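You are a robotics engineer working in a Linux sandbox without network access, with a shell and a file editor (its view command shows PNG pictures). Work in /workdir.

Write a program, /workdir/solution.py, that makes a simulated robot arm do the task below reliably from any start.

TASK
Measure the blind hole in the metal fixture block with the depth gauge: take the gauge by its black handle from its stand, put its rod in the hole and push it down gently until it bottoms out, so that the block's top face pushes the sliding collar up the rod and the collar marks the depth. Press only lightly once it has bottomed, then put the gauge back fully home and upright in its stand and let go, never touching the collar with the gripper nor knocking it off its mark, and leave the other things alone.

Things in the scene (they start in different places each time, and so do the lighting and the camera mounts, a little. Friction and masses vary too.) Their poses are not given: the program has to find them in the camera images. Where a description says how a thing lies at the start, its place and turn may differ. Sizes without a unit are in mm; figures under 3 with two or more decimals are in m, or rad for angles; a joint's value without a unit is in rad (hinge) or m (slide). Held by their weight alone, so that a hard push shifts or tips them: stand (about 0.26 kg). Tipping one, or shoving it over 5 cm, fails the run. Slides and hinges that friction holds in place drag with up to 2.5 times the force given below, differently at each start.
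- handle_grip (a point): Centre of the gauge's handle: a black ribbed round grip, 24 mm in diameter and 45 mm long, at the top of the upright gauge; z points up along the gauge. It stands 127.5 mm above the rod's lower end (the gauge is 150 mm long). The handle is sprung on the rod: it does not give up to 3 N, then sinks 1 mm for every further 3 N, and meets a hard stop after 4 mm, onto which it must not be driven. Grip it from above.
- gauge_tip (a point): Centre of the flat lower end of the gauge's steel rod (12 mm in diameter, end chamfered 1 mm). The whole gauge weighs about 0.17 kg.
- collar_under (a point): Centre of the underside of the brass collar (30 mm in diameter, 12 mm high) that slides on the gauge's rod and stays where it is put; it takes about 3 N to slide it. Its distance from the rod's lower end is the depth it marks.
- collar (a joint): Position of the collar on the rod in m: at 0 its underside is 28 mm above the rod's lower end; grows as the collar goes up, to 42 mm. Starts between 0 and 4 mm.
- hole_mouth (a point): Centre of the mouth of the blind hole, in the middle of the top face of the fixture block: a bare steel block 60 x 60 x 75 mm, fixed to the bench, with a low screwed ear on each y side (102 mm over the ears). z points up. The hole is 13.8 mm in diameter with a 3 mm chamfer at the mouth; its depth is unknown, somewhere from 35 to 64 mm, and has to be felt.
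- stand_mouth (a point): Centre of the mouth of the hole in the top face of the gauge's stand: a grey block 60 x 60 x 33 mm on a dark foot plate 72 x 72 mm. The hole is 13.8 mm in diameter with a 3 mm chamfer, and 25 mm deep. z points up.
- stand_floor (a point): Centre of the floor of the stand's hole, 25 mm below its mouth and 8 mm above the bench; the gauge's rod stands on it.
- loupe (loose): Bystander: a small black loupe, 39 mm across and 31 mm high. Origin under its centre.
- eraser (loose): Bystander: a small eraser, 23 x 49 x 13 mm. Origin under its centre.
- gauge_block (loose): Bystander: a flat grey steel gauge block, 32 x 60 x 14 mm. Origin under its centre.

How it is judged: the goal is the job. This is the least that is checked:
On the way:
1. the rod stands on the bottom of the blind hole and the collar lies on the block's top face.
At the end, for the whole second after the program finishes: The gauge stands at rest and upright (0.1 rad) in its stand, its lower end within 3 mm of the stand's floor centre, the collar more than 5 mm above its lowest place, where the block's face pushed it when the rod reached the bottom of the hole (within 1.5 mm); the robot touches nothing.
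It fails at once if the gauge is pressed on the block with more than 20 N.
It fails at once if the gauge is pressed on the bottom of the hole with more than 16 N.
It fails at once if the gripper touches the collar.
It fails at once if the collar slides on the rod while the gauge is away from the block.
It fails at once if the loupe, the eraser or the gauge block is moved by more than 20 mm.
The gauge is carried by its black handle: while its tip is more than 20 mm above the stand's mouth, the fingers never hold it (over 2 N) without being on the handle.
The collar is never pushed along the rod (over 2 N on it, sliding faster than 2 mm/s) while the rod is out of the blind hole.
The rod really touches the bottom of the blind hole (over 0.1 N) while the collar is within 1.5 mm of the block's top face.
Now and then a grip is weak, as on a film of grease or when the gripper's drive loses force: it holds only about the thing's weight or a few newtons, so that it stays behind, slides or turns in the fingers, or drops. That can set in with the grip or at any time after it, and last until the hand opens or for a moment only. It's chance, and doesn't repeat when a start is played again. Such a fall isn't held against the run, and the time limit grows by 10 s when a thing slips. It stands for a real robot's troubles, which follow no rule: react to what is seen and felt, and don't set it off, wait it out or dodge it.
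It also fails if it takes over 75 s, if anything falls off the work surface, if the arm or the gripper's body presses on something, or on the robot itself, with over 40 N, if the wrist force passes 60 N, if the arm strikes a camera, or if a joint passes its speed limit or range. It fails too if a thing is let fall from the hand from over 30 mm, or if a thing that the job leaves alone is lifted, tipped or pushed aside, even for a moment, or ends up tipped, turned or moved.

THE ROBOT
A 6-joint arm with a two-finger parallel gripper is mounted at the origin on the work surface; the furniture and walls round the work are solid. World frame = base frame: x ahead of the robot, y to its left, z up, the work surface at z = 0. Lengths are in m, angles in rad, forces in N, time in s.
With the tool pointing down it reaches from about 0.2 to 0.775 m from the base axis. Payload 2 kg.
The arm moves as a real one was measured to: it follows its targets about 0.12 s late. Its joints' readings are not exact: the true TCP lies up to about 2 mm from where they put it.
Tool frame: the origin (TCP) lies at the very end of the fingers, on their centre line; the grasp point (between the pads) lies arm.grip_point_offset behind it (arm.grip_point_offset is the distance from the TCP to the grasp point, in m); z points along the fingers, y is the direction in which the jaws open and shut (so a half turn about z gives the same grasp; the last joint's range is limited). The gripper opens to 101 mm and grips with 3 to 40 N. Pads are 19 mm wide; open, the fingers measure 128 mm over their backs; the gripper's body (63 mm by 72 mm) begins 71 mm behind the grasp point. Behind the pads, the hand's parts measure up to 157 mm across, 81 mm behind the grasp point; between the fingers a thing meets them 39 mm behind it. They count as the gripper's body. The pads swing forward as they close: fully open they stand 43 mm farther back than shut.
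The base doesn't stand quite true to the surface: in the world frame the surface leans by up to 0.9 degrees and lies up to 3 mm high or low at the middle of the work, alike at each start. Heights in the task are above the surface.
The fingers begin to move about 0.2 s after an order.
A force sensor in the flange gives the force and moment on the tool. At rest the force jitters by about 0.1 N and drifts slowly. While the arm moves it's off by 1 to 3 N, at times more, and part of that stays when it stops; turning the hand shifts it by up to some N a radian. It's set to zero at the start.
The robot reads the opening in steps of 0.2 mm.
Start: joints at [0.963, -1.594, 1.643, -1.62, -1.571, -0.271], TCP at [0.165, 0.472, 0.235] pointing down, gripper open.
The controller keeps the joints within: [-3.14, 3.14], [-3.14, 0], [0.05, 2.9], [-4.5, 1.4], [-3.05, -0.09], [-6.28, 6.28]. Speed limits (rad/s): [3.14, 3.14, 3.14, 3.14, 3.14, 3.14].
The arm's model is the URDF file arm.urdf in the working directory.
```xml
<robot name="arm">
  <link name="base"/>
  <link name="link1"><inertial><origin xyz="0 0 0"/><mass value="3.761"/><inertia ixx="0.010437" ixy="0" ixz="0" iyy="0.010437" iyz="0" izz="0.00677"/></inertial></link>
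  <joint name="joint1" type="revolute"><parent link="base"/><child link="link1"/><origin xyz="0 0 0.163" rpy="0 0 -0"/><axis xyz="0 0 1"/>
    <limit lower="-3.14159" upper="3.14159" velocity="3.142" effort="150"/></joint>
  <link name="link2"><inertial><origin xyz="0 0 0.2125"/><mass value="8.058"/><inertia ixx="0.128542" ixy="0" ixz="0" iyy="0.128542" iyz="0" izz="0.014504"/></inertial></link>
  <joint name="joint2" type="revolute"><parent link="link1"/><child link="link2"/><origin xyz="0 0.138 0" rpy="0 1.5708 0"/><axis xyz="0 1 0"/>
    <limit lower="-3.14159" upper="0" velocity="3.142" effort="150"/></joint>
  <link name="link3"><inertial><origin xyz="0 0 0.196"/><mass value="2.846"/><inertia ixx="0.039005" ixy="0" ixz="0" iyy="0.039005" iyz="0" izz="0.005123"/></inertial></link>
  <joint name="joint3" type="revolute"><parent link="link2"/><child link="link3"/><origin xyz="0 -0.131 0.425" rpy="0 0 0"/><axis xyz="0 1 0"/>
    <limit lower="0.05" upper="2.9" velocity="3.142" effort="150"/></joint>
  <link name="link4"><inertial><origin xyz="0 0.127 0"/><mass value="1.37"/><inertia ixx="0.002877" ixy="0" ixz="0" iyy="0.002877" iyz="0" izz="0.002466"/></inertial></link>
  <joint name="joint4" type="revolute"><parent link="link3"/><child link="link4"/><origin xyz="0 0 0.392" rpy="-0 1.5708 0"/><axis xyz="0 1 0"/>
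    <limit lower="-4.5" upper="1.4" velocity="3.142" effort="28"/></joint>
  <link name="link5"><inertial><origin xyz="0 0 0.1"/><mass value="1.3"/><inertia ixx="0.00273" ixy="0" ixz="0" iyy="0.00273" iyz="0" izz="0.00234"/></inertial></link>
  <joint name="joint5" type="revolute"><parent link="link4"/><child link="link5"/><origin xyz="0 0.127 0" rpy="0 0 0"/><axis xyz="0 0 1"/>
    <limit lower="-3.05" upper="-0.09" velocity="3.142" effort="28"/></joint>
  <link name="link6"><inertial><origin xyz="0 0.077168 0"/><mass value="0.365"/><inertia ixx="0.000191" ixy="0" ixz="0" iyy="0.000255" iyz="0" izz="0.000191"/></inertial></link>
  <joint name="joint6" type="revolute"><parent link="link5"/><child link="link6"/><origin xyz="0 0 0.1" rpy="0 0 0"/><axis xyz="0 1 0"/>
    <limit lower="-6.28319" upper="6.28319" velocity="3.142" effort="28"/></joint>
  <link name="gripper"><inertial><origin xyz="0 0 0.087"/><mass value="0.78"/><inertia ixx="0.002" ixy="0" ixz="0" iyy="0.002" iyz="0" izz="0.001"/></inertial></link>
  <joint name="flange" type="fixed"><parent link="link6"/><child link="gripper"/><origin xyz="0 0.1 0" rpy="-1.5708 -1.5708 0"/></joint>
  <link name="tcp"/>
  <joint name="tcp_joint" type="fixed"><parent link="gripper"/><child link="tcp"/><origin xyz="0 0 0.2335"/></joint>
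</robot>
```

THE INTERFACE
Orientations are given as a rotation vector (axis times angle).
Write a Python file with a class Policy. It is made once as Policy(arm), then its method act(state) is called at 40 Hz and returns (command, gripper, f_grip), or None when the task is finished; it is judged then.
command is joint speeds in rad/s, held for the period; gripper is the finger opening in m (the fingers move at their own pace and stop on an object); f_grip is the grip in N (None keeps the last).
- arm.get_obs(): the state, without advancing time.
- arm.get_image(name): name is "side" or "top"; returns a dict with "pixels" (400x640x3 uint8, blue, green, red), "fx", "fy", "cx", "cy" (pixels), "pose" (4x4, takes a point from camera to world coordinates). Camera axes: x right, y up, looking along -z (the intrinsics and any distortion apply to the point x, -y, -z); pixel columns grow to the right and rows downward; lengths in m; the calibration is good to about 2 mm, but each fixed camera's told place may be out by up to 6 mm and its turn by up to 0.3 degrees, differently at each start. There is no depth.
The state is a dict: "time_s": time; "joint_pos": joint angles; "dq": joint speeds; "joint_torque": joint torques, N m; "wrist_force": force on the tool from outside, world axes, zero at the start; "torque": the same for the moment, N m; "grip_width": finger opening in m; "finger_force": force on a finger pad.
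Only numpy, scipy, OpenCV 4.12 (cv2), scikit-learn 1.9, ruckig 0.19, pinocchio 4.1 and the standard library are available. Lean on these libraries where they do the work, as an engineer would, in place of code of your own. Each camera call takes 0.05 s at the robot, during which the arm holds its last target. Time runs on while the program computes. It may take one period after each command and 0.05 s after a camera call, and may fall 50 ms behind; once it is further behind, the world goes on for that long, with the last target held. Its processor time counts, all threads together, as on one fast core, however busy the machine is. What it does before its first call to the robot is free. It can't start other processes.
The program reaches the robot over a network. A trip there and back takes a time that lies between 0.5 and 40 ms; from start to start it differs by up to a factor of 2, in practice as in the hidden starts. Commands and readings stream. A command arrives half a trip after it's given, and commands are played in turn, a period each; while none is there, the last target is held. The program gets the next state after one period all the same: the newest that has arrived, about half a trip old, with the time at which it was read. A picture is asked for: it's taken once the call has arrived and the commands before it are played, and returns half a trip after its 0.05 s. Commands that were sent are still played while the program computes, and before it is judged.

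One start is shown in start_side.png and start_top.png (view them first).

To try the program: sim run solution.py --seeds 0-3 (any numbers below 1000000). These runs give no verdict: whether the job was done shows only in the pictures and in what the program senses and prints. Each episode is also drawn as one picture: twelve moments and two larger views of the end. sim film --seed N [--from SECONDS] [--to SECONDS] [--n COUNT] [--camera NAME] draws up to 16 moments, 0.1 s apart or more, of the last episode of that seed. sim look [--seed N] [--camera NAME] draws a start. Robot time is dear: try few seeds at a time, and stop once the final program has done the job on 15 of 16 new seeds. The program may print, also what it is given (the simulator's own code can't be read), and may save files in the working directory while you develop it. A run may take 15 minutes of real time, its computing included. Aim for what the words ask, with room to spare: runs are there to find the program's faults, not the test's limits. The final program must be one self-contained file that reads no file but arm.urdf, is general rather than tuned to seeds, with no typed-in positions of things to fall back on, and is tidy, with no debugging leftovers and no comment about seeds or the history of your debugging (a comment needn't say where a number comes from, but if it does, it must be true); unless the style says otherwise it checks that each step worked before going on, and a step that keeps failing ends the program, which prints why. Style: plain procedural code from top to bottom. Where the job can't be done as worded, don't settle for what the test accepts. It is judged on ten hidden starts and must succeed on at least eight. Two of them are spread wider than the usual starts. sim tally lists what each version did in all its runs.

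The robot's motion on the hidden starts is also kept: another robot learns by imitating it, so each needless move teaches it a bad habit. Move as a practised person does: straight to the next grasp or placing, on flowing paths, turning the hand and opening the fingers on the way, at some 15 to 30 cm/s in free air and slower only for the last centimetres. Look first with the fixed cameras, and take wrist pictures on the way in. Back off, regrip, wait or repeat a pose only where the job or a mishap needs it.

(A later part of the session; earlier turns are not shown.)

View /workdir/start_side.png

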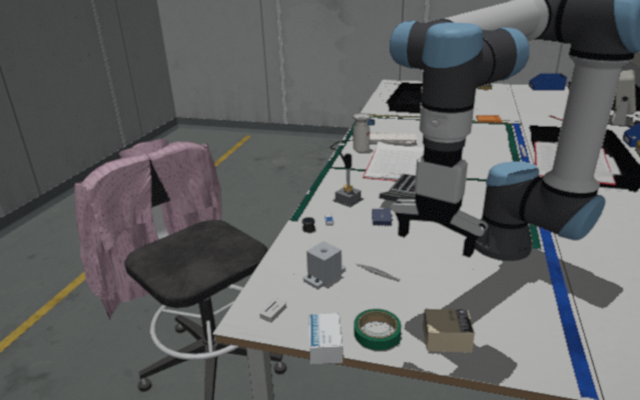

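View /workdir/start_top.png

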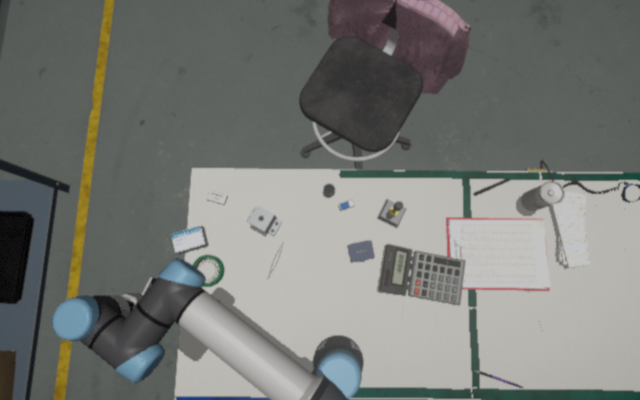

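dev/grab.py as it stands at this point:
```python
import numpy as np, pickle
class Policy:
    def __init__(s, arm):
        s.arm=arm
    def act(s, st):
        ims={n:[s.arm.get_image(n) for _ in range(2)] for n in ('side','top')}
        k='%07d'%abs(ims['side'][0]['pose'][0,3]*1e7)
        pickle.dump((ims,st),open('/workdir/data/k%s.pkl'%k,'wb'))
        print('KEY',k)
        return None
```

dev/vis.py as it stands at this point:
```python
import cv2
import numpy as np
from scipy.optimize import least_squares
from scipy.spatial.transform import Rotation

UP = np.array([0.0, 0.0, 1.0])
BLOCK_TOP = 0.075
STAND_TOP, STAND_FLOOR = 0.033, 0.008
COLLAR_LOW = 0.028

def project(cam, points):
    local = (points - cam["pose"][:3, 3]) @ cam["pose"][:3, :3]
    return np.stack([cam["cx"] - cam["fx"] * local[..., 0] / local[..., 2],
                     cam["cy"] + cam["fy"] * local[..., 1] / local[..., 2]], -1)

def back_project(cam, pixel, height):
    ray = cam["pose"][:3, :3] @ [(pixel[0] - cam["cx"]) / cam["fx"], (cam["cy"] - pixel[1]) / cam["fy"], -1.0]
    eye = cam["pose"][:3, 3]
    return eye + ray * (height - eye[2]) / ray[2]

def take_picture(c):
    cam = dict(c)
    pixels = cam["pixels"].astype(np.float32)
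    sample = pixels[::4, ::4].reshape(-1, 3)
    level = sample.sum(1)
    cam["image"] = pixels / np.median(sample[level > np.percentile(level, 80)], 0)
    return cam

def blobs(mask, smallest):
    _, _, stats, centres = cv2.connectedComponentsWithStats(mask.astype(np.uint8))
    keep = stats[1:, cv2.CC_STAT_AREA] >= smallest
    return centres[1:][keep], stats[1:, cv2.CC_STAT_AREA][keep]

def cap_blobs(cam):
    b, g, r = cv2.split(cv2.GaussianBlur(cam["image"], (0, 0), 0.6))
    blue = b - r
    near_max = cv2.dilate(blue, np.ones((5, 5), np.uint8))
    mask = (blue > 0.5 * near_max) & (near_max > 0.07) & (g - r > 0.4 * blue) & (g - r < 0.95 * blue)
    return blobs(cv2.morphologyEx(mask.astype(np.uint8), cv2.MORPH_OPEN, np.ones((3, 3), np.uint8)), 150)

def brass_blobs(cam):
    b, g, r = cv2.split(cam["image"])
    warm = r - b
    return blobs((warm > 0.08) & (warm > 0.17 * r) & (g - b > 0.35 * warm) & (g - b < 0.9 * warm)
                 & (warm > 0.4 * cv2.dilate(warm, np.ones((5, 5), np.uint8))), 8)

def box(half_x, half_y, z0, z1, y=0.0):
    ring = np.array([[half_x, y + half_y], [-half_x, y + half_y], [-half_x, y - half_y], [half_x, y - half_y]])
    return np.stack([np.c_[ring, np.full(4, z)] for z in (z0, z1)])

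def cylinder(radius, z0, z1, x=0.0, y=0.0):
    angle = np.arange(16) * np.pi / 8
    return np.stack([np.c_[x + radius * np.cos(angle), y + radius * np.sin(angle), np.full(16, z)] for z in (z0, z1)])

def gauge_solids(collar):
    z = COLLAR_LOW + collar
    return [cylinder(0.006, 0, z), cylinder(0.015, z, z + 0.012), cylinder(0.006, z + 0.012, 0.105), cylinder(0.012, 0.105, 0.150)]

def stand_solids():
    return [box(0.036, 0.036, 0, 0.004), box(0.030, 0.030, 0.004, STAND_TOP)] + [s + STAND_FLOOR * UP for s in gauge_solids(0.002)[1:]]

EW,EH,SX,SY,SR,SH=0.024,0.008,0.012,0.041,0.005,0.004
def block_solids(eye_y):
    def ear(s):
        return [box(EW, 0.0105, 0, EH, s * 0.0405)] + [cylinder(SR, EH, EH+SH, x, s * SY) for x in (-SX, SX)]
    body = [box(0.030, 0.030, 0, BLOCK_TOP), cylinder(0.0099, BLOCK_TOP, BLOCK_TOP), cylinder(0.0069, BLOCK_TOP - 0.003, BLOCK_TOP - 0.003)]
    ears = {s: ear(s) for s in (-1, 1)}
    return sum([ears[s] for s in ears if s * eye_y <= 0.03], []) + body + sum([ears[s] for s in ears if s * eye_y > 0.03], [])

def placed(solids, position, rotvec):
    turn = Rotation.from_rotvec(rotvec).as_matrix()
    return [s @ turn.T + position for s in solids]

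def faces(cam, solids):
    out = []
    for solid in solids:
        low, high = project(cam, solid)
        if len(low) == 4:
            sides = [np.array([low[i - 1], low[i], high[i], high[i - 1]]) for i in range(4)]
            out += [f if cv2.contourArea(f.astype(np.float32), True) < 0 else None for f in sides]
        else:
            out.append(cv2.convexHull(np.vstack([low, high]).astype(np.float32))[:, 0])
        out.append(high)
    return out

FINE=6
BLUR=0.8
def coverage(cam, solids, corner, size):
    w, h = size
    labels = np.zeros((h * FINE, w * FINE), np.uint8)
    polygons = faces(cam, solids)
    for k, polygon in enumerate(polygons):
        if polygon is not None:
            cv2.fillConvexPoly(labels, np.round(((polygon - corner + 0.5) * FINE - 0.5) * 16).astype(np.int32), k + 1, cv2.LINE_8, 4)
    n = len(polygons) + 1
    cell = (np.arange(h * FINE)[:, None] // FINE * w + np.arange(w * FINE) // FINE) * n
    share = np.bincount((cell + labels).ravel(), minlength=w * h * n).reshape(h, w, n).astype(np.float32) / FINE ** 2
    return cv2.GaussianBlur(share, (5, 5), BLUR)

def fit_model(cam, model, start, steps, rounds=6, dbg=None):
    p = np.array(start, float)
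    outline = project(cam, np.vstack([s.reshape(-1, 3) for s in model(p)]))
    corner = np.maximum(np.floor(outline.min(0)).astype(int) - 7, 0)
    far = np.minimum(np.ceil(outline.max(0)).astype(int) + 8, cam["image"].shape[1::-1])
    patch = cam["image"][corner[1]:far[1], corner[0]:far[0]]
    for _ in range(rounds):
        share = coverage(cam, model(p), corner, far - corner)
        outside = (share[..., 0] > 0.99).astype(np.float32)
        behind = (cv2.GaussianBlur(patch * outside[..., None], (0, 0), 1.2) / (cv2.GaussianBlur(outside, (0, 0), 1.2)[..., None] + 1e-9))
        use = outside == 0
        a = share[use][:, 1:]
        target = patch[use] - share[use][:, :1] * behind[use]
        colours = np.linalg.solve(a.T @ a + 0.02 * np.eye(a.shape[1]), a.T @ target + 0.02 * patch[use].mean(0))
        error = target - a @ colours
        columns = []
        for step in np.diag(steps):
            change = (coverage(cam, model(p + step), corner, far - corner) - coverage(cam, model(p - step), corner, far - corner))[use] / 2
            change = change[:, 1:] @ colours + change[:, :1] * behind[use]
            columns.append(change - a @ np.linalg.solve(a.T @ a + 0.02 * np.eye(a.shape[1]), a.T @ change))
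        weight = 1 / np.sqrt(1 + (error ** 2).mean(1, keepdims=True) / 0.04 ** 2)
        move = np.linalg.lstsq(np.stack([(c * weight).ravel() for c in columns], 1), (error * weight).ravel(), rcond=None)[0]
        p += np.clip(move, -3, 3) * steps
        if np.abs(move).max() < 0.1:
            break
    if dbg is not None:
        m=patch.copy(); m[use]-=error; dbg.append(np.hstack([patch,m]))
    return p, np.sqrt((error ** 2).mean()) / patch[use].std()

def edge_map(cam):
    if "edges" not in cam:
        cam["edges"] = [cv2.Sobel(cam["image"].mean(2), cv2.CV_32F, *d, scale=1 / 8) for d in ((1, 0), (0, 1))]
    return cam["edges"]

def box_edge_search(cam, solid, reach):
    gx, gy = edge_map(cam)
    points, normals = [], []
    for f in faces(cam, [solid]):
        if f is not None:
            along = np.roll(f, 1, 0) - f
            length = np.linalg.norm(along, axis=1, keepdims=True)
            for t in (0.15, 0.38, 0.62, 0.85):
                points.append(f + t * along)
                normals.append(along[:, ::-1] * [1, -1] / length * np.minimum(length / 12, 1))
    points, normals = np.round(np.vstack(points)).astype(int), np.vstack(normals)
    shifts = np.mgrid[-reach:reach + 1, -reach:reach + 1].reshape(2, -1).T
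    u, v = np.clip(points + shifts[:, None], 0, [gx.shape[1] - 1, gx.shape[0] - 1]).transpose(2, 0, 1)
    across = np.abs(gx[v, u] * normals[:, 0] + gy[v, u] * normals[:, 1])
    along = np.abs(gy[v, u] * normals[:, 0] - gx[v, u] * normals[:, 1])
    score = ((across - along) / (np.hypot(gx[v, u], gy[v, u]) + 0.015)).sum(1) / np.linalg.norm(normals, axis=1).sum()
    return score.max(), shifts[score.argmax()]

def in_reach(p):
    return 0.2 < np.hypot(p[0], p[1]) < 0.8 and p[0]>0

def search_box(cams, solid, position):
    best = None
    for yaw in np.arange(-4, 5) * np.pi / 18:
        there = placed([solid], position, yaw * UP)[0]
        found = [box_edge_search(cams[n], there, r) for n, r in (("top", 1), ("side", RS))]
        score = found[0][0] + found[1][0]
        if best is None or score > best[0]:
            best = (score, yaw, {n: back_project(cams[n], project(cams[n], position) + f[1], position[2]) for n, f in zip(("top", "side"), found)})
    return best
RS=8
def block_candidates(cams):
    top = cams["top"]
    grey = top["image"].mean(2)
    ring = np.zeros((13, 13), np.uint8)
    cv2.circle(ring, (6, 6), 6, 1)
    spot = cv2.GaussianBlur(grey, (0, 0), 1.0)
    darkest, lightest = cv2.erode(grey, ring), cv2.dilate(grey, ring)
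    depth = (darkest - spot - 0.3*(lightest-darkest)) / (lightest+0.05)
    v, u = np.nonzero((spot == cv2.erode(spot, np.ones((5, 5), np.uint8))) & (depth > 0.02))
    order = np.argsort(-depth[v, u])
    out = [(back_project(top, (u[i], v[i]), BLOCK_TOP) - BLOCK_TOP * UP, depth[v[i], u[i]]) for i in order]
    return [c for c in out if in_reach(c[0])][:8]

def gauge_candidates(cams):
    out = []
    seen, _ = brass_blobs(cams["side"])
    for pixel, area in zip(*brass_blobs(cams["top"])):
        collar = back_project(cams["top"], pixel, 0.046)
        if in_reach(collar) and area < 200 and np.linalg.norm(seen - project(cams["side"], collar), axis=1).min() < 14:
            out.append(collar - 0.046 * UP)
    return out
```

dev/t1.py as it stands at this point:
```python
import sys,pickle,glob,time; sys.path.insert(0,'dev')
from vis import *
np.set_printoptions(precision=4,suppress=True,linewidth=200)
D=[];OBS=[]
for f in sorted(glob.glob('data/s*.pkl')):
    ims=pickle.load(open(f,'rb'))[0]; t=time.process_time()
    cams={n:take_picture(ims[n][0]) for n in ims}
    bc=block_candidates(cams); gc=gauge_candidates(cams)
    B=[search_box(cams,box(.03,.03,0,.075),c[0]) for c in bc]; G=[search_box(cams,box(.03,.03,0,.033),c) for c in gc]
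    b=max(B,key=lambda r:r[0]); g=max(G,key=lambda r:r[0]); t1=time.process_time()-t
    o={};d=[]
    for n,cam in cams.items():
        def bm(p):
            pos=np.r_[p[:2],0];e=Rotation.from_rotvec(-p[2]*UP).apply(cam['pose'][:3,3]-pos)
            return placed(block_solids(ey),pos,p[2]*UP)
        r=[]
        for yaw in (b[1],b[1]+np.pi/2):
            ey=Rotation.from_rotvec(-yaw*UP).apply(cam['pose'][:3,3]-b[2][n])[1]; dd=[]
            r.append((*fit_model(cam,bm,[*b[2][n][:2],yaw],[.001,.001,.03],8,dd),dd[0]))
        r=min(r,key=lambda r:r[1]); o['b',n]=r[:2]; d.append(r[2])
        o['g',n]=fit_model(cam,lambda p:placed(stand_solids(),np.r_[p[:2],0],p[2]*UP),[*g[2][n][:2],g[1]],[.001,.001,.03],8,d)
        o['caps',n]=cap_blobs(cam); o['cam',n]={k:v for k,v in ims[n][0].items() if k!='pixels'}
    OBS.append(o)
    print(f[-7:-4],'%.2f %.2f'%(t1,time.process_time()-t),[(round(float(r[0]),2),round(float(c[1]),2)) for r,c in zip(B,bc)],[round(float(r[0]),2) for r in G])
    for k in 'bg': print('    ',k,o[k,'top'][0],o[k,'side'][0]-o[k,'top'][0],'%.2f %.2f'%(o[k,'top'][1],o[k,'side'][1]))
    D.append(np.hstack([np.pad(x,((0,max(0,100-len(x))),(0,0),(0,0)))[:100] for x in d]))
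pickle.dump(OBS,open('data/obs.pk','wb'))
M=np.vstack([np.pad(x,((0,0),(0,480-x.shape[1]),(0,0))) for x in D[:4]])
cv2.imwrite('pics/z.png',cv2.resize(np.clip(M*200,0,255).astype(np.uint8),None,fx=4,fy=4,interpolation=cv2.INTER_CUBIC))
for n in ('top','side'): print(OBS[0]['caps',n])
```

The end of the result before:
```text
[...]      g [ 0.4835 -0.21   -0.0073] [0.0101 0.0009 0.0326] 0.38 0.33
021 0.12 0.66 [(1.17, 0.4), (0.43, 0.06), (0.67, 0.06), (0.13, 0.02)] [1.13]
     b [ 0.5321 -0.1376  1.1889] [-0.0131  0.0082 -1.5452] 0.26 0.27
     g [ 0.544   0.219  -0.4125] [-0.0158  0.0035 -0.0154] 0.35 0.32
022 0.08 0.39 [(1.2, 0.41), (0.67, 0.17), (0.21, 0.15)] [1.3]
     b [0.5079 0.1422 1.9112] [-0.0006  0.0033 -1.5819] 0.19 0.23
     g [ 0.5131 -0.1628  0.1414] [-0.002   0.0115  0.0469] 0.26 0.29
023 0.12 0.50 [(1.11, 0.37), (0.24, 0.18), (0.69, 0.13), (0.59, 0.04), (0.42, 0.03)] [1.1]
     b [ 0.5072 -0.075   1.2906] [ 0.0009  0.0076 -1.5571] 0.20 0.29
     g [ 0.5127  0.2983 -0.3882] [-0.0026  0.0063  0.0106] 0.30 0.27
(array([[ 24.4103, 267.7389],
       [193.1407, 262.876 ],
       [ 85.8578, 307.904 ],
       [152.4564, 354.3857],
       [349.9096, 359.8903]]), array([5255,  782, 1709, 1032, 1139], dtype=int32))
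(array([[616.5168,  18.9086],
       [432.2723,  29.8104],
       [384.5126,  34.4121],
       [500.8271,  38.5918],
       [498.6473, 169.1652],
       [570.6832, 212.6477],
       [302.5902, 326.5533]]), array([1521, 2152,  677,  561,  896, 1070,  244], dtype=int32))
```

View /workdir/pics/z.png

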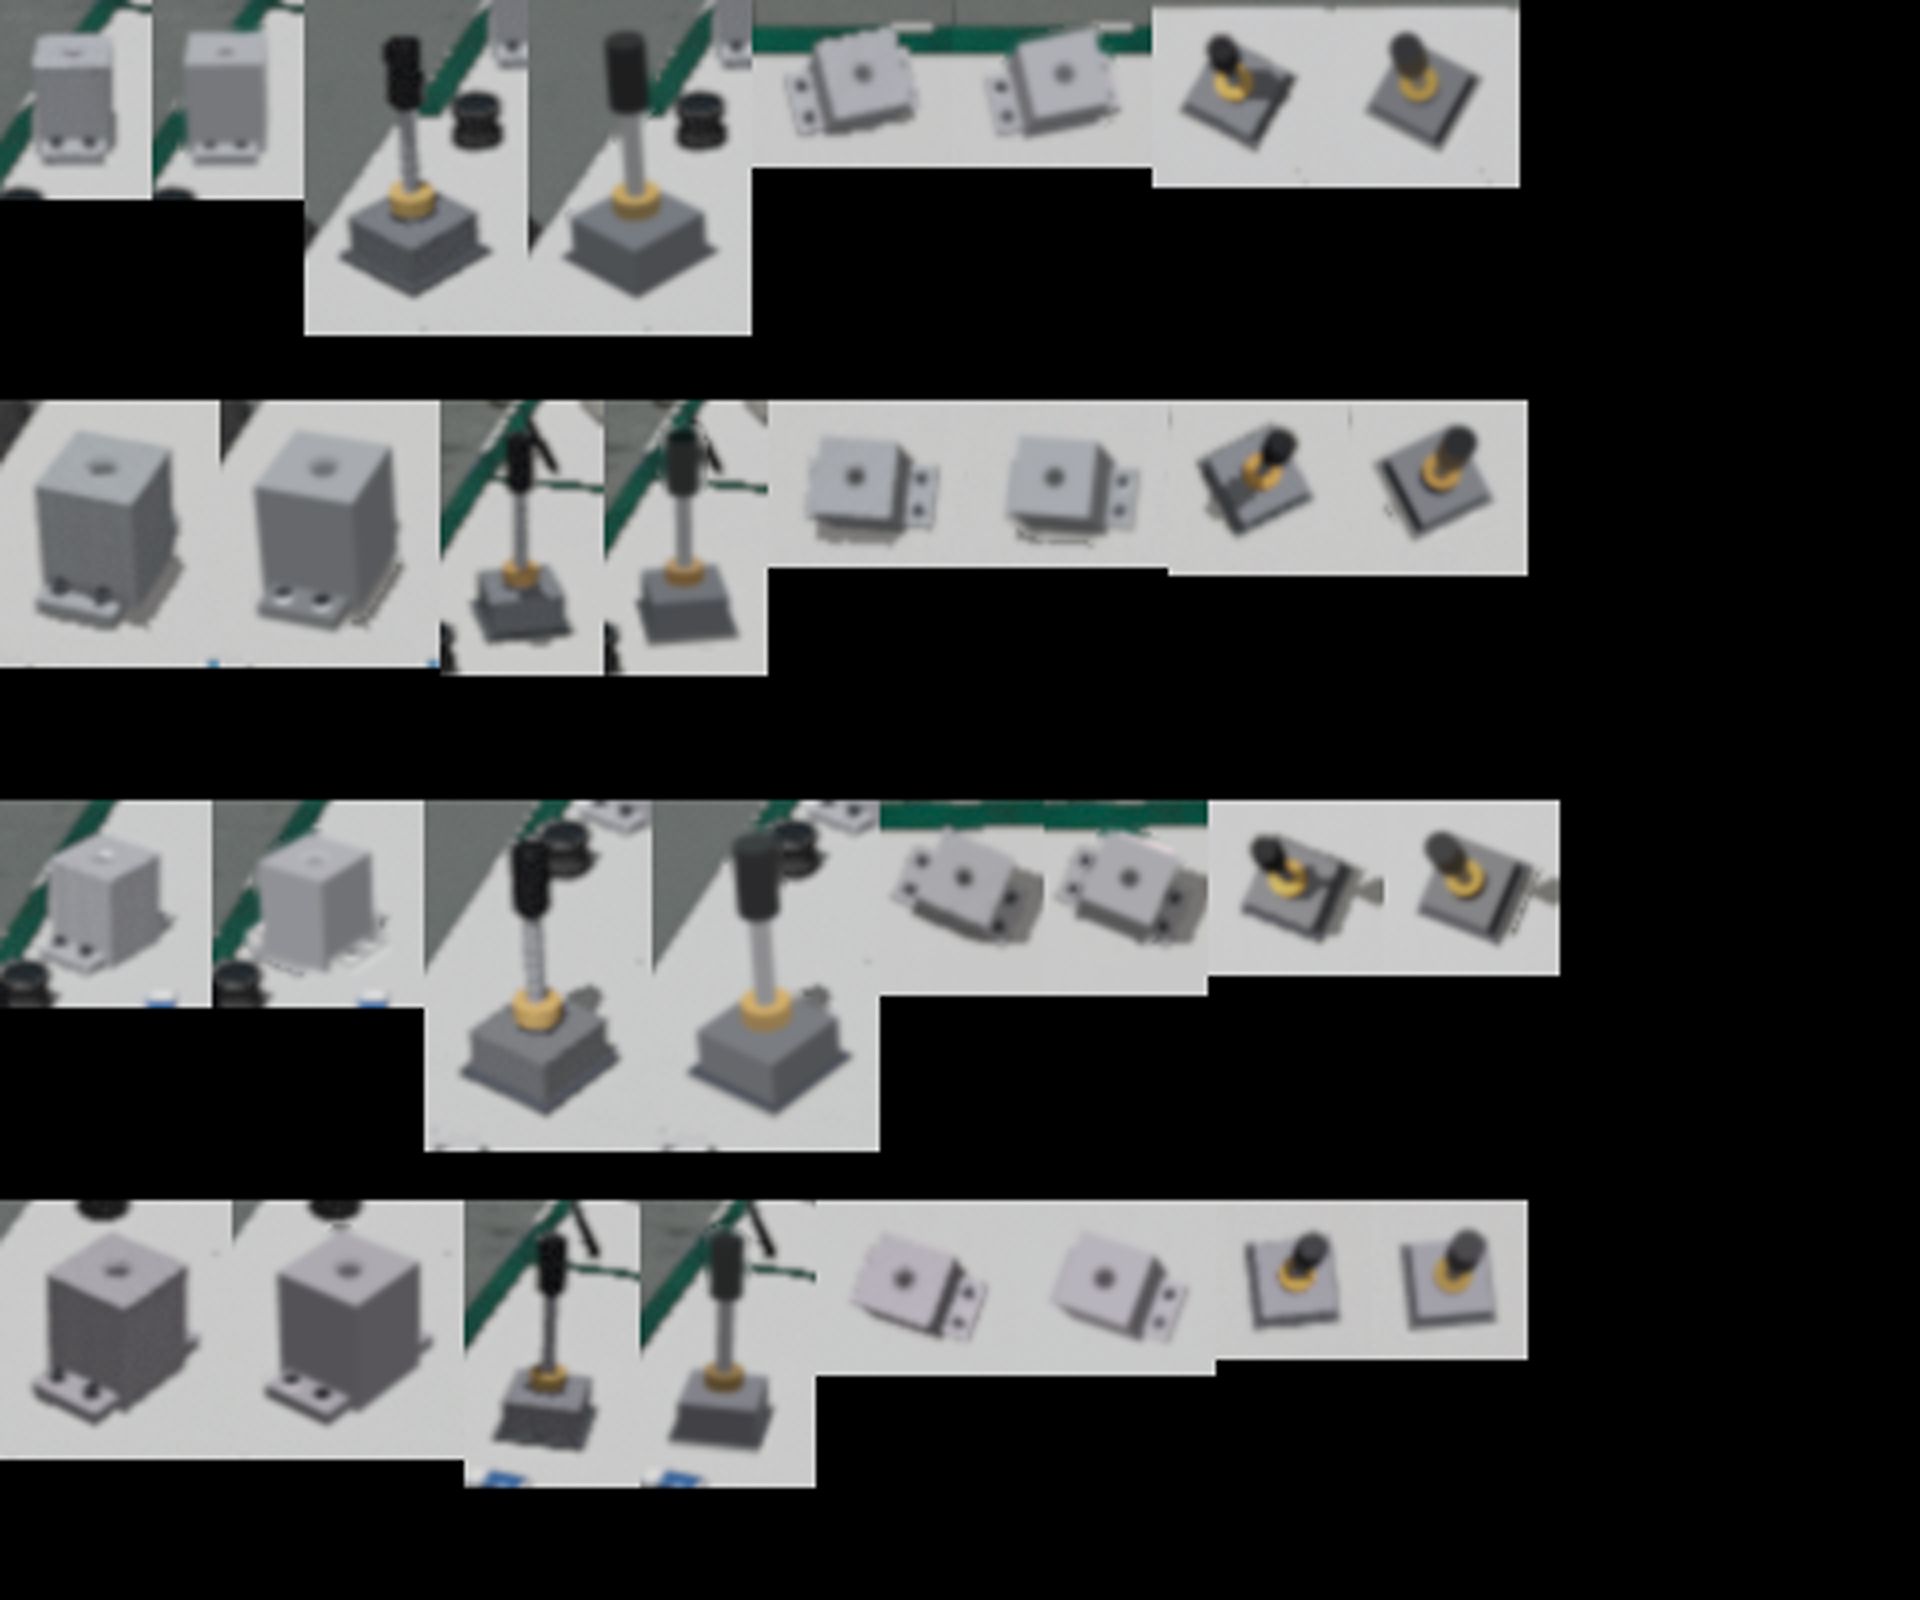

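```bash
cd /workdir; cat > dev/t2.py <<'E'
import sys,pickle,glob,time; sys.path.insert(0,'dev')
import vis
from vis import *
OBS=pickle.load(open('data/obs.pk','rb'))
IM=[pickle.load(open(f,'rb'))[0] for f in sorted(glob.glob('data/s*.pkl'))]
def ev(gamma=1,kinds='bg'):
    R={}
    for o,ims in list(zip(OBS,IM))[:12]:
        for n in ims:
            cam=take_picture(ims[n][0]); cam['image']=cam['image']**gamma
            if 'b' in kinds:
                p=o['b',n][0].copy(); p[2]=(p[2]+np.pi/4)%(np.pi/2)-np.pi/4
                ey=Rotation.from_rotvec(-p[2]*UP).apply(cam['pose'][:3,3]-np.r_[p[:2],0])[1]
                R.setdefault('b'+n,[]).append(fit_model(cam,lambda p:placed(block_solids(ey),np.r_[p[:2],0],p[2]*UP),p,[.001,.001,.03],3)[1])
            if 'g' in kinds: R.setdefault('g'+n,[]).append(fit_model(cam,lambda p:placed(stand_solids(),np.r_[p[:2],0],p[2]*UP),o['g',n][0],[.001,.001,.03],3)[1])
    return {k:round(float(np.mean(v)),4) for k,v in R.items()}
for g in (1,1.5,2.2):
    for b in (0.6,0.8,1.0):
        vis.BLUR=b; print(g,b,ev(g))
vis.BLUR=.7
for nm,vals in dict(EW=(.02,.022,.024,.026),EH=(.006,.008,.010,.012),SX=(.010,.012,.014),SY=(.039,.041,.043),SR=(.004,.005,.006),SH=(.002,.004,.006)).items():
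    r=[]
    for v in vals:
        setattr(vis,nm,v); e=ev(2.2,'b'); r.append(sum(e.values())); print(nm,v,e)
    setattr(vis,nm,vals[np.argmin(r)])
E
OMP_NUM_THREADS=1 python dev/t2.py
```

```text
1 0.6 {'bside': 0.2817, 'gside': 0.294, 'btop': 0.2326, 'gtop': 0.3315}
1 0.8 {'bside': 0.2636, 'gside': 0.2759, 'btop': 0.2182, 'gtop': 0.2906}
1 1.0 {'bside': 0.2648, 'gside': 0.274, 'btop': 0.2285, 'gtop': 0.273}
1.5 0.6 {'bside': 0.2698, 'gside': 0.2693, 'btop': 0.2167, 'gtop': 0.3115}
1.5 0.8 {'bside': 0.2536, 'gside': 0.253, 'btop': 0.2007, 'gtop': 0.2705}
1.5 1.0 {'bside': 0.2566, 'gside': 0.2545, 'btop': 0.2126, 'gtop': 0.2554}
2.2 0.6 {'bside': 0.2592, 'gside': 0.2485, 'btop': 0.2104, 'gtop': 0.294}
2.2 0.8 {'bside': 0.2408, 'gside': 0.2329, 'btop': 0.1918, 'gtop': 0.2534}
2.2 1.0 {'bside': 0.2476, 'gside': 0.2396, 'btop': 0.203, 'gtop': 0.2398}
EW 0.02 {'bside': 0.2812, 'btop': 0.2349}
EW 0.022 {'bside': 0.2647, 'btop': 0.2148}
EW 0.024 {'bside': 0.2516, 'btop': 0.1964}
EW 0.026 {'bside': 0.2539, 'btop': 0.1946}
EH 0.006 {'bside': 0.2766, 'btop': 0.2038}
EH 0.008 {'bside': 0.2516, 'btop': 0.1964}
EH 0.01 {'bside': 0.234, 'btop': 0.1917}
EH 0.012 {'bside': 0.2391, 'btop': 0.1891}
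SX 0.01 {'bside': 0.2488, 'btop': 0.2195}
SX 0.012 {'bside': 0.234, 'btop': 0.1917}
SX 0.014 {'bside': 0.2363, 'btop': 0.19}
SY 0.039 {'bside': 0.2323, 'btop': 0.1805}
SY 0.041 {'bside': 0.234, 'btop': 0.1917}
SY 0.043 {'bside': 0.2415, 'btop': 0.2313}
SR 0.004 {'bside': 0.2359, 'btop': 0.1892}
SR 0.005 {'bside': 0.2323, 'btop': 0.1805}
SR 0.006 {'bside': 0.2302, 'btop': 0.1781}
SH 0.002 {'bside': 0.2367, 'btop': 0.1833}
SH 0.004 {'bside': 0.2302, 'btop': 0.1781}
SH 0.006 {'bside': 0.2303, 'btop': 0.1765}
```

```bash
cd /workdir; sim run dev/grab.py --seeds 24-47 | awk '/^seed/{s=$2; sub(":","",s)} /KEY/{printf "mv data/k%s.pkl data/s%03d.pkl\n",$2,s}' | sh
python - <<'E'
s=open('dev/vis.py').read()
s=s.replace("0.024,0.008,0.012,0.041,0.005,0.004","0.025,0.010,0.013,0.040,0.0055,0.005").replace("BLUR=0.8","BLUR=0.85")
s=s.replace('patch = cam["image"][corner[1]:far[1], corner[0]:far[0]]','patch = cam["image"][corner[1]:far[1], corner[0]:far[0]] ** 2.2')
s+='''
def ear_yaw(cam, position, yaw):
    grey = cam["image"].mean(2)
    spots = cv2.GaussianBlur(grey, (0, 0), 2.0) - cv2.GaussianBlur(grey, (0, 0), 0.8)
    spots = cv2.dilate(spots,np.ones((2,2),np.uint8)) if 0 else spots
    screws = np.array([[x, y, 0.013] for x in (-SX, SX) for y in (-SY, SY)])
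    def darkness(turn):
        u, v = np.round(project(cam, placed([screws], position, turn * UP)[0])).astype(int).T
        return np.sort(spots[v, u])[2:].sum()
    return [darkness(yaw),darkness(yaw+np.pi/2)]
'''
open('dev/vis.py','w').write(s)
s=open('dev/t1.py').read()
s=s.replace("for yaw in (b[1],b[1]+np.pi/2):","for yaw in (b[1],):").replace("    o={};d=[]","    o={};d=[]; print('ears',np.array([ear_yaw(cams[n],b[2][n],b[1]) for n in cams]).ravel())")
open('dev/t1.py','w').write(s)
E
OMP_NUM_THREADS=1 python dev/t1.py > dev/t1.log; grep -v '^  ' dev/t1.log | cut -c1-170 | paste - - | head -48
cat > dev/ba.py <<'E'
import sys,pickle; sys.path.insert(0,'dev')
from vis import *
from scipy.sparse import lil_matrix
np.set_printoptions(precision=4,suppress=True,linewidth=200)
OBS=pickle.load(open('data/obs.pk','rb'))
o=OBS[0]
# rough depths from the arm's geometry
def at(n,px,P):
    c=o['cam',n]; e=c['pose'][:3,3]; r=back_project(c,px,e[2]-1)-e; r/=np.linalg.norm(r); return e+r*np.dot(P-e,r)
import pinocchio as pin
m=pin.buildModelFromUrdf('arm.urdf'); d=m.createData(); pin.framesForwardKinematics(m,d,np.array([0.9627,-1.5939,1.6434,-1.6203,-1.5708,-0.2713]))
J=[d.oMi[i].translation.copy() for i in range(7)]; print(np.array(J))
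w2=J[6]+[0,0,.05]; ax=(J[5]-J[4])/.127
L=[('top',(193,263),J[4]-ax*.05),('top',(86,308),w2),('top',(152,354),J[5]+[0,0,.05]),('top',(350,360),np.array([0,0,.23])),
   ('side',(432,30),w2),('side',(384,34),J[4]-ax*.05),('side',(501,39),J[5]),('side',(499,169),np.array([0,0,.22])),('side',(571,213),J[2]+ax*.06)]
P0=np.array([at(n,px,P) for n,px,P in L])
def cor(c,e):
    c=dict(c);T=c['pose'].copy();T[:3,3]+=e[:3];T[:3,:3]=Rotation.from_rotvec(e[3:]).as_matrix()@T[:3,:3];c['pose']=T;return c
M=[]
for o in OBS:
    r=[]
    for (n,_,_),P in zip(L,P0):
        ce=o['caps',n][0]; dd=np.linalg.norm(ce-project(o['cam',n],P),axis=1); r.append(ce[dd.argmin()] if dd.min()<20 else [np.nan]*2)
    M.append(r)
M=np.array(M); print('missing',np.isnan(M[...,0]).sum(0))
N=len(OBS);K=len(L);SIG=np.full((K,2),.3)
H={'b':.05,'g':.04}
def res(x,parts=False):
    P=x[:3*K].reshape(K,3);pl=x[3*K:3*K+3];X=x[3*K+3:].reshape(N,16);R=[]
    for o,mm,e in zip(OBS,M,X):
        C={'top':cor(o['cam','top'],e[:6]),'side':cor(o['cam','side'],e[6:12])}
        r=[np.nan_to_num(project(C[l[0]],p)-u)/s for l,p,u,s in zip(L,P,mm,SIG)]
        for k,xy in (('b',e[12:14]),('g',e[14:])):
            for n in C:
                r.append((project(C[n],np.r_[xy,H[k]+pl[0]+pl[1]*(xy[0]-.5)+pl[2]*xy[1]])-project(o['cam',n],np.r_[o[k,n][0][:2],H[k]]))/.25)
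        r.append(e[:12]/np.tile([.0025]*3+[.002]*3,2)); R.append(np.concatenate(r))
    if parts: return np.array(R)
    return np.r_[np.ravel(R),(P-P0).ravel()/.03,pl/[.003,.01,.01]]
x=np.r_[P0.ravel(),0,0,0,np.ravel([np.r_[np.zeros(12),o['b','top'][0][:2],o['g','top'][0][:2]] for o in OBS])]
nr=2*K+8+12;S=lil_matrix((len(res(x)),len(x)));S[:,:3*K+3]=1
for i in range(N):S[i*nr:(i+1)*nr,3*K+3+16*i:3*K+3+16*i+16]=1
from scipy.optimize._numdiff import approx_derivative
for it in range(8):
    Jm=approx_derivative(res,x,sparsity=S,abs_step=1e-6).toarray(); x=x-np.linalg.lstsq(Jm,res(x),rcond=None)[0]
    R=res(x,1)
    if it>1: SIG=np.maximum(.15,1.25*R[:,:2*K].std(0).reshape(K,2)*SIG)
print('SIG',SIG.tolist());print('obj res px',R[:,2*K:2*K+8].std(0)*.25,R[:,2*K:2*K+8].mean(0)*.25)
X=x[3*K+3:].reshape(N,16);print('cam err',X[:,:12].std(0),abs(X[:,:12]).max(0))
print(x[:3*K].reshape(K,3),'\n',x[:3*K].reshape(K,3)-P0,'\nplane',x[3*K:3*K+3])
C=np.linalg.inv(Jm.T@Jm);sd=np.sqrt(np.diag(C));print(sd[3*K:3*K+3],sd[3*K+3:].reshape(N,16).mean(0))
print(X[:,12:].min(0),X[:,12:].max(0))
# check on the fixed blue box
B=[]
import glob
for o,e,f in zip(OBS,X,sorted(glob.glob('data/s*.pkl'))):
    ims=pickle.load(open(f,'rb'))[0];r=[]
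    for n,ee in (('top',e[:6]),('side',e[6:12])):
        c=take_picture(ims[n][0]);u,v=project(c,np.array([.33,-.05,.02])).astype(int);p=c['image'][v-20:v+20,u-22:u+22]
        w=p[...,0]-p[...,2];w=cv2.GaussianBlur(w,(0,0),.7);ce,a=blobs((w>.5*np.sort(w.ravel())[-100])&(p.mean(2)<.8),50);px=ce[a.argmax()]+[u-22,v-20]
        r+=[*back_project(c,px,.02)[:2],*back_project(cor(c,ee),px,.02)[:2]]
    B.append(r)
B=np.array(B);print(np.median(B,0),1.48*np.median(abs(B-np.median(B,0)),0),B.std(0))
E
OMP_NUM_THREADS=1 python dev/ba.py
```

```text
ears [ 0.2009  0.1649  0.3037 -0.1096]	000 0.11 0.41 [(1.14, 0.31), (0.25, 0.18), (0.28, 0.11), (0.26, 0.03)] [1.23]
ears [0.1994 0.0496 0.0791 0.0286]	001 0.10 0.39 [(1.14, 0.37), (0.35, 0.03), (0.34, 0.02)] [1.1]
ears [0.149  0.1121 0.2495 0.0066]	002 0.12 0.43 [(1.17, 0.38), (0.21, 0.2), (0.2, 0.11), (0.68, 0.04), (0.28, 0.04)] [1.11]
ears [ 0.3505  0.1038  0.1427 -0.0241]	003 0.11 0.36 [(1.29, 0.39), (0.39, 0.14), (0.3, 0.07), (0.39, 0.05), (0.24, 0.03)] [1.22]
ears [0.1392 0.0251 0.2588 0.0019]	004 0.11 0.38 [(1.16, 0.43), (0.58, 0.03), (0.39, 0.02), (0.29, 0.02)] [1.21]
ears [ 0.2593  0.1556  0.0793 -0.0188]	005 0.11 0.44 [(1.17, 0.44), (0.21, 0.06), (0.42, 0.05), (0.38, 0.02)] [1.12]
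ears [0.204  0.061  0.3081 0.0166]	006 0.18 0.40 [(1.15, 0.37), (0.73, 0.14), (0.33, 0.07), (0.2, 0.05), (0.55, 0.03), (0.84, 0.03), (0.2, 0.02), (0.23, 0.02)] [1.15]
ears [ 0.0043 -0.0325  0.1814 -0.0026]	007 0.11 0.33 [(1.32, 0.46), (0.42, 0.13), (0.78, 0.11), (0.34, 0.11), (0.47, 0.04), (0.23, 0.03), (0.36, 0.02), (0.29, 0.02)] [1.16]
ears [ 0.1488  0.0512  0.1746 -0.0128]	008 0.09 0.29 [(1.07, 0.41), (0.27, 0.13), (0.36, 0.05), (0.69, 0.04), (0.3, 0.02)] [1.07]
ears [ 0.004  -0.0037  0.3471  0.0274]	009 0.10 0.29 [(1.11, 0.43), (0.51, 0.13), (0.25, 0.1), (0.26, 0.05), (0.36, 0.03), (0.13, 0.02)] [1.1]
ears [ 0.0382 -0.0196  0.155   0.0149]	010 0.08 0.29 [(1.09, 0.34), (0.21, 0.12), (0.19, 0.09), (0.28, 0.02)] [1.13]
ears [ 0.2495  0.0194  0.3143 -0.0167]	011 0.08 0.27 [(1.16, 0.36), (0.49, 0.1), (0.16, 0.1), (0.09, 0.06)] [1.14]
ears [ 0.2734  0.1201  0.2958 -0.0183]	012 0.10 0.28 [(1.17, 0.43), (0.18, 0.13), (0.22, 0.12), (0.27, 0.06), (0.36, 0.04), (0.39, 0.03)] [1.26]
ears [ 0.3502  0.0918  0.1273 -0.0042]	013 0.07 0.25 [(1.12, 0.32), (0.22, 0.09), (0.15, 0.03)] [1.12]
ears [0.0351 0.0409 0.3302 0.0286]	014 0.10 0.32 [(1.17, 0.3), (0.22, 0.17), (0.77, 0.13), (0.41, 0.08), (0.23, 0.08), (0.32, 0.05), (0.34, 0.02)] [1.13]
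ears [ 0.0505  0.0075  0.2331 -0.0206]	015 0.09 0.27 [(1.09, 0.38), (0.24, 0.05), (0.16, 0.05), (0.2, 0.02), (0.35, 0.02)] [1.2]
ears [ 0.0968 -0.0782  0.3167 -0.0083]	016 0.11 0.30 [(1.31, 0.41), (0.76, 0.16), (0.26, 0.08), (0.38, 0.07), (0.21, 0.06), (0.4, 0.02), (0.37, 0.02), (0.33, 0.02)] [1.08]
ears [0.0123 0.0683 0.0756 0.0694]	017 0.06 0.26 [(1.05, 0.38), (0.34, 0.02)] [1.18]
ears [ 0.0219  0.0312  0.118  -0.0117]	018 0.08 0.33 [(1.13, 0.38), (0.29, 0.16), (0.25, 0.11), (0.18, 0.04), (0.31, 0.02)] [1.23]
ears [ 0.2614 -0.0205  0.1872  0.0105]	019 0.07 0.26 [(1.18, 0.3), (0.19, 0.13), (0.27, 0.12)] [1.11]
ears [ 0.2925  0.0555  0.3446 -0.0311]	020 0.09 0.27 [(1.09, 0.33), (0.35, 0.09), (0.31, 0.08), (0.68, 0.05), (0.22, 0.04)] [1.08]
ears [ 0.1884  0.0924  0.2762 -0.0115]	021 0.08 0.31 [(1.17, 0.4), (0.43, 0.06), (0.67, 0.06), (0.13, 0.02)] [1.13]
ears [ 0.1972 -0.0099  0.3713 -0.0015]	022 0.07 0.26 [(1.2, 0.41), (0.67, 0.17), (0.21, 0.15)] [1.3]
ears [ 0.206   0.1267  0.3703 -0.0012]	023 0.09 0.31 [(1.11, 0.37), (0.24, 0.18), (0.69, 0.13), (0.59, 0.04), (0.42, 0.03)] [1.1]
ears [ 0.1922  0.103   0.1838 -0.0082]	024 0.07 0.36 [(1.16, 0.45), (0.65, 0.09)] [1.07]
ears [0.1452 0.0371 0.116  0.0423]	025 0.09 0.33 [(1.18, 0.34), (0.16, 0.04), (0.56, 0.03)] [1.15]
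ears [ 0.0367  0.0527  0.2733 -0.0098]	026 0.09 0.28 [(1.32, 0.34), (0.45, 0.1), (0.59, 0.08), (0.22, 0.05), (0.58, 0.02)] [1.22]
ears [0.3201 0.1006 0.3853 0.0042]	027 0.06 0.28 [(1.11, 0.41), (0.17, 0.03)] [1.14]
ears [ 0.0374 -0.057   0.1575 -0.0361]	028 0.09 0.29 [(1.15, 0.45), (0.28, 0.18), (0.4, 0.11), (0.41, 0.11), (0.29, 0.03), (0.27, 0.02)] [1.17]
ears [ 0.0751  0.0272  0.2051 -0.0637]	029 0.08 0.30 [(1.15, 0.34), (0.18, 0.06), (0.22, 0.03), (0.34, 0.02)] [1.08]
ears [0.2863 0.0674 0.3962 0.0207]	030 0.08 0.26 [(1.07, 0.4), (0.37, 0.2), (0.13, 0.04), (0.45, 0.03)] [1.1]
ears [0.3348 0.1143 0.0962 0.0254]	031 0.10 0.27 [(1.12, 0.46), (0.41, 0.08), (0.43, 0.06), (0.19, 0.04), (0.35, 0.03), (0.37, 0.02)] [1.11, 0.36]
ears [ 0.0191 -0.0498  0.2836  0.0008]	032 0.09 0.29 [(1.21, 0.44), (0.15, 0.19), (0.17, 0.09), (0.74, 0.05), (0.29, 0.04), (0.36, 0.02)] [1.03]
ears [0.144  0.0021 0.2253 0.0154]	033 0.10 0.30 [(1.19, 0.37), (0.28, 0.12), (0.33, 0.08), (0.24, 0.02), (0.39, 0.02), (0.19, 0.02), (0.36, 0.02)] [1.01]
ears [ 0.0124 -0.0016  0.2144 -0.0022]	034 0.06 0.27 [(1.23, 0.38), (0.27, 0.09)] [1.2]
ears [ 0.2182 -0.0603  0.2815  0.0283]	035 0.09 0.29 [(1.22, 0.33), (0.2, 0.09), (0.19, 0.07), (0.33, 0.04), (0.59, 0.04)] [1.08]
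ears [ 0.0101 -0.0432  0.1917  0.0012]	036 0.08 0.27 [(1.19, 0.38), (0.37, 0.11), (0.38, 0.07), (0.33, 0.02)] [1.07]
ears [ 0.0421  0.0892  0.2095 -0.0253]	037 0.09 0.33 [(1.16, 0.45), (0.23, 0.15), (0.54, 0.13), (0.38, 0.04), (0.39, 0.02)] [1.28]
ears [0.1234 0.0211 0.2575 0.0208]	038 0.08 0.26 [(1.27, 0.38), (0.48, 0.06), (0.4, 0.03), (0.39, 0.02)] [1.15]
ears [0.2934 0.0585 0.0265 0.0501]	039 0.08 0.27 [(1.12, 0.41), (0.21, 0.18), (0.26, 0.08), (0.36, 0.02)] [1.25]
ears [ 0.3051 -0.0378  0.2372 -0.0027]	040 0.09 0.27 [(1.29, 0.38), (0.32, 0.08), (0.78, 0.06), (0.26, 0.06), (0.28, 0.03)] [1.08]
ears [ 0.1018 -0.1161  0.0374  0.003 ]	041 0.09 0.28 [(1.17, 0.32), (0.23, 0.16), (0.17, 0.08), (0.25, 0.06), (0.37, 0.04)] [1.16]
ears [0.07   0.0559 0.1433 0.0197]	042 0.08 0.26 [(1.19, 0.38), (0.19, 0.05), (0.12, 0.04), (0.33, 0.04), (0.44, 0.03)] [1.16]
ears [0.0234 0.0471 0.1107 0.009 ]	043 0.08 0.27 [(1.11, 0.43), (0.16, 0.14), (0.38, 0.1), (0.34, 0.02)] [1.3]
ears [0.0998 0.0399 0.2481 0.0038]	044 0.09 0.28 [(1.02, 0.38), (0.23, 0.03), (0.58, 0.02), (0.09, 0.02), (0.53, 0.02)] [1.02]
ears [ 0.239  -0.0076  0.2587  0.0262]	045 0.07 0.27 [(1.03, 0.37), (0.18, 0.04), (0.21, 0.04)] [1.18]
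ears [ 0.0944 -0.0436  0.1238 -0.0445]	046 0.08 0.30 [(1.13, 0.44), (0.23, 0.06), (0.25, 0.02), (0.32, 0.02)] [1.14]
ears [ 0.0401 -0.0711  0.2792 -0.0172]	047 0.08 0.28 [(1.22, 0.39), (0.35, 0.14), (0.31, 0.11), (0.22, 0.04), (0.31, 0.02)] [1.22]
[[ 0.      0.      0.    ]
 [ 0.      0.      0.163 ]
 [-0.1133  0.0788  0.163 ]
 [-0.0114 -0.0041  0.5879]
 [ 0.2123  0.3173  0.5685]
 [ 0.1081  0.3898  0.5685]
 [ 0.1652  0.4719  0.5685]]
missing [0 0 0 0 0 0 0 0 0]
SIG [[0.15708815367926188, 0.15], [0.15, 0.15], [0.21541610417123122, 0.15], [0.6218116478917306, 0.9984282637794027], [0.15, 0.15], [0.15, 0.17679208531657412], [0.2012239916649105, 0.6107625176676281], [0.15, 0.15510090561452552], [0.15, 0.15]]
obj res px [0.0669 0.0796 0.073  0.118  0.0657 0.0952 0.0826 0.1144] [ 0.0555  0.002  -0.0146  0.0975 -0.0563 -0.0036  0.0181 -0.0986]
cam err [0.0023 0.0023 0.0024 0.0015 0.0015 0.0016 0.0021 0.0022 0.0024 0.002  0.0019 0.0021] [0.0053 0.0066 0.0055 0.0035 0.0029 0.0044 0.0054 0.0048 0.0054 0.0041 0.0043 0.0048]
[[ 0.2442  0.2925  0.5974]
 [ 0.1669  0.4559  0.635 ]
 [ 0.0887  0.3507  0.6009]
 [ 0.0234 -0.008   0.2481]
 [ 0.1669  0.4784  0.6005]
 [ 0.2545  0.3124  0.5718]
 [ 0.069   0.3798  0.5768]
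 [ 0.0036  0.0055  0.2122]
 [-0.149   0.1148  0.1621]] 
 [[-0.0065 -0.0086  0.0253]
 [-0.0048 -0.0113  0.0193]
 [-0.0066 -0.0006 -0.005 ]
 [-0.0019 -0.0013  0.0218]
 [-0.0015  0.0031  0.0066]
 [-0.0052  0.0219  0.0093]
 [-0.0014 -0.0128  0.0056]
 [ 0.0008 -0.0003  0.0072]
 [ 0.0022  0.0007  0.0072]] 
plane [-0.0017  0.0057  0.003 ]
[0.0007 0.0041 0.0007] [0.0012 0.0013 0.0011 0.0014 0.0012 0.0012 0.0007 0.0011 0.0007 0.0008 0.0007 0.0008 0.0009 0.0013 0.0009 0.0012]
[ 0.424  -0.3232  0.42   -0.3418] [0.5503 0.3217 0.546  0.3282]
[ 0.3296 -0.0684  0.3297 -0.0682  0.327  -0.0452  0.3272 -0.0448] [0.0047 0.0048 0.0009 0.0011 0.0051 0.0108 0.0008 0.0031] [0.004  0.0043 0.0007 0.0011 0.0042 0.01   0.0008 0.0032]
```

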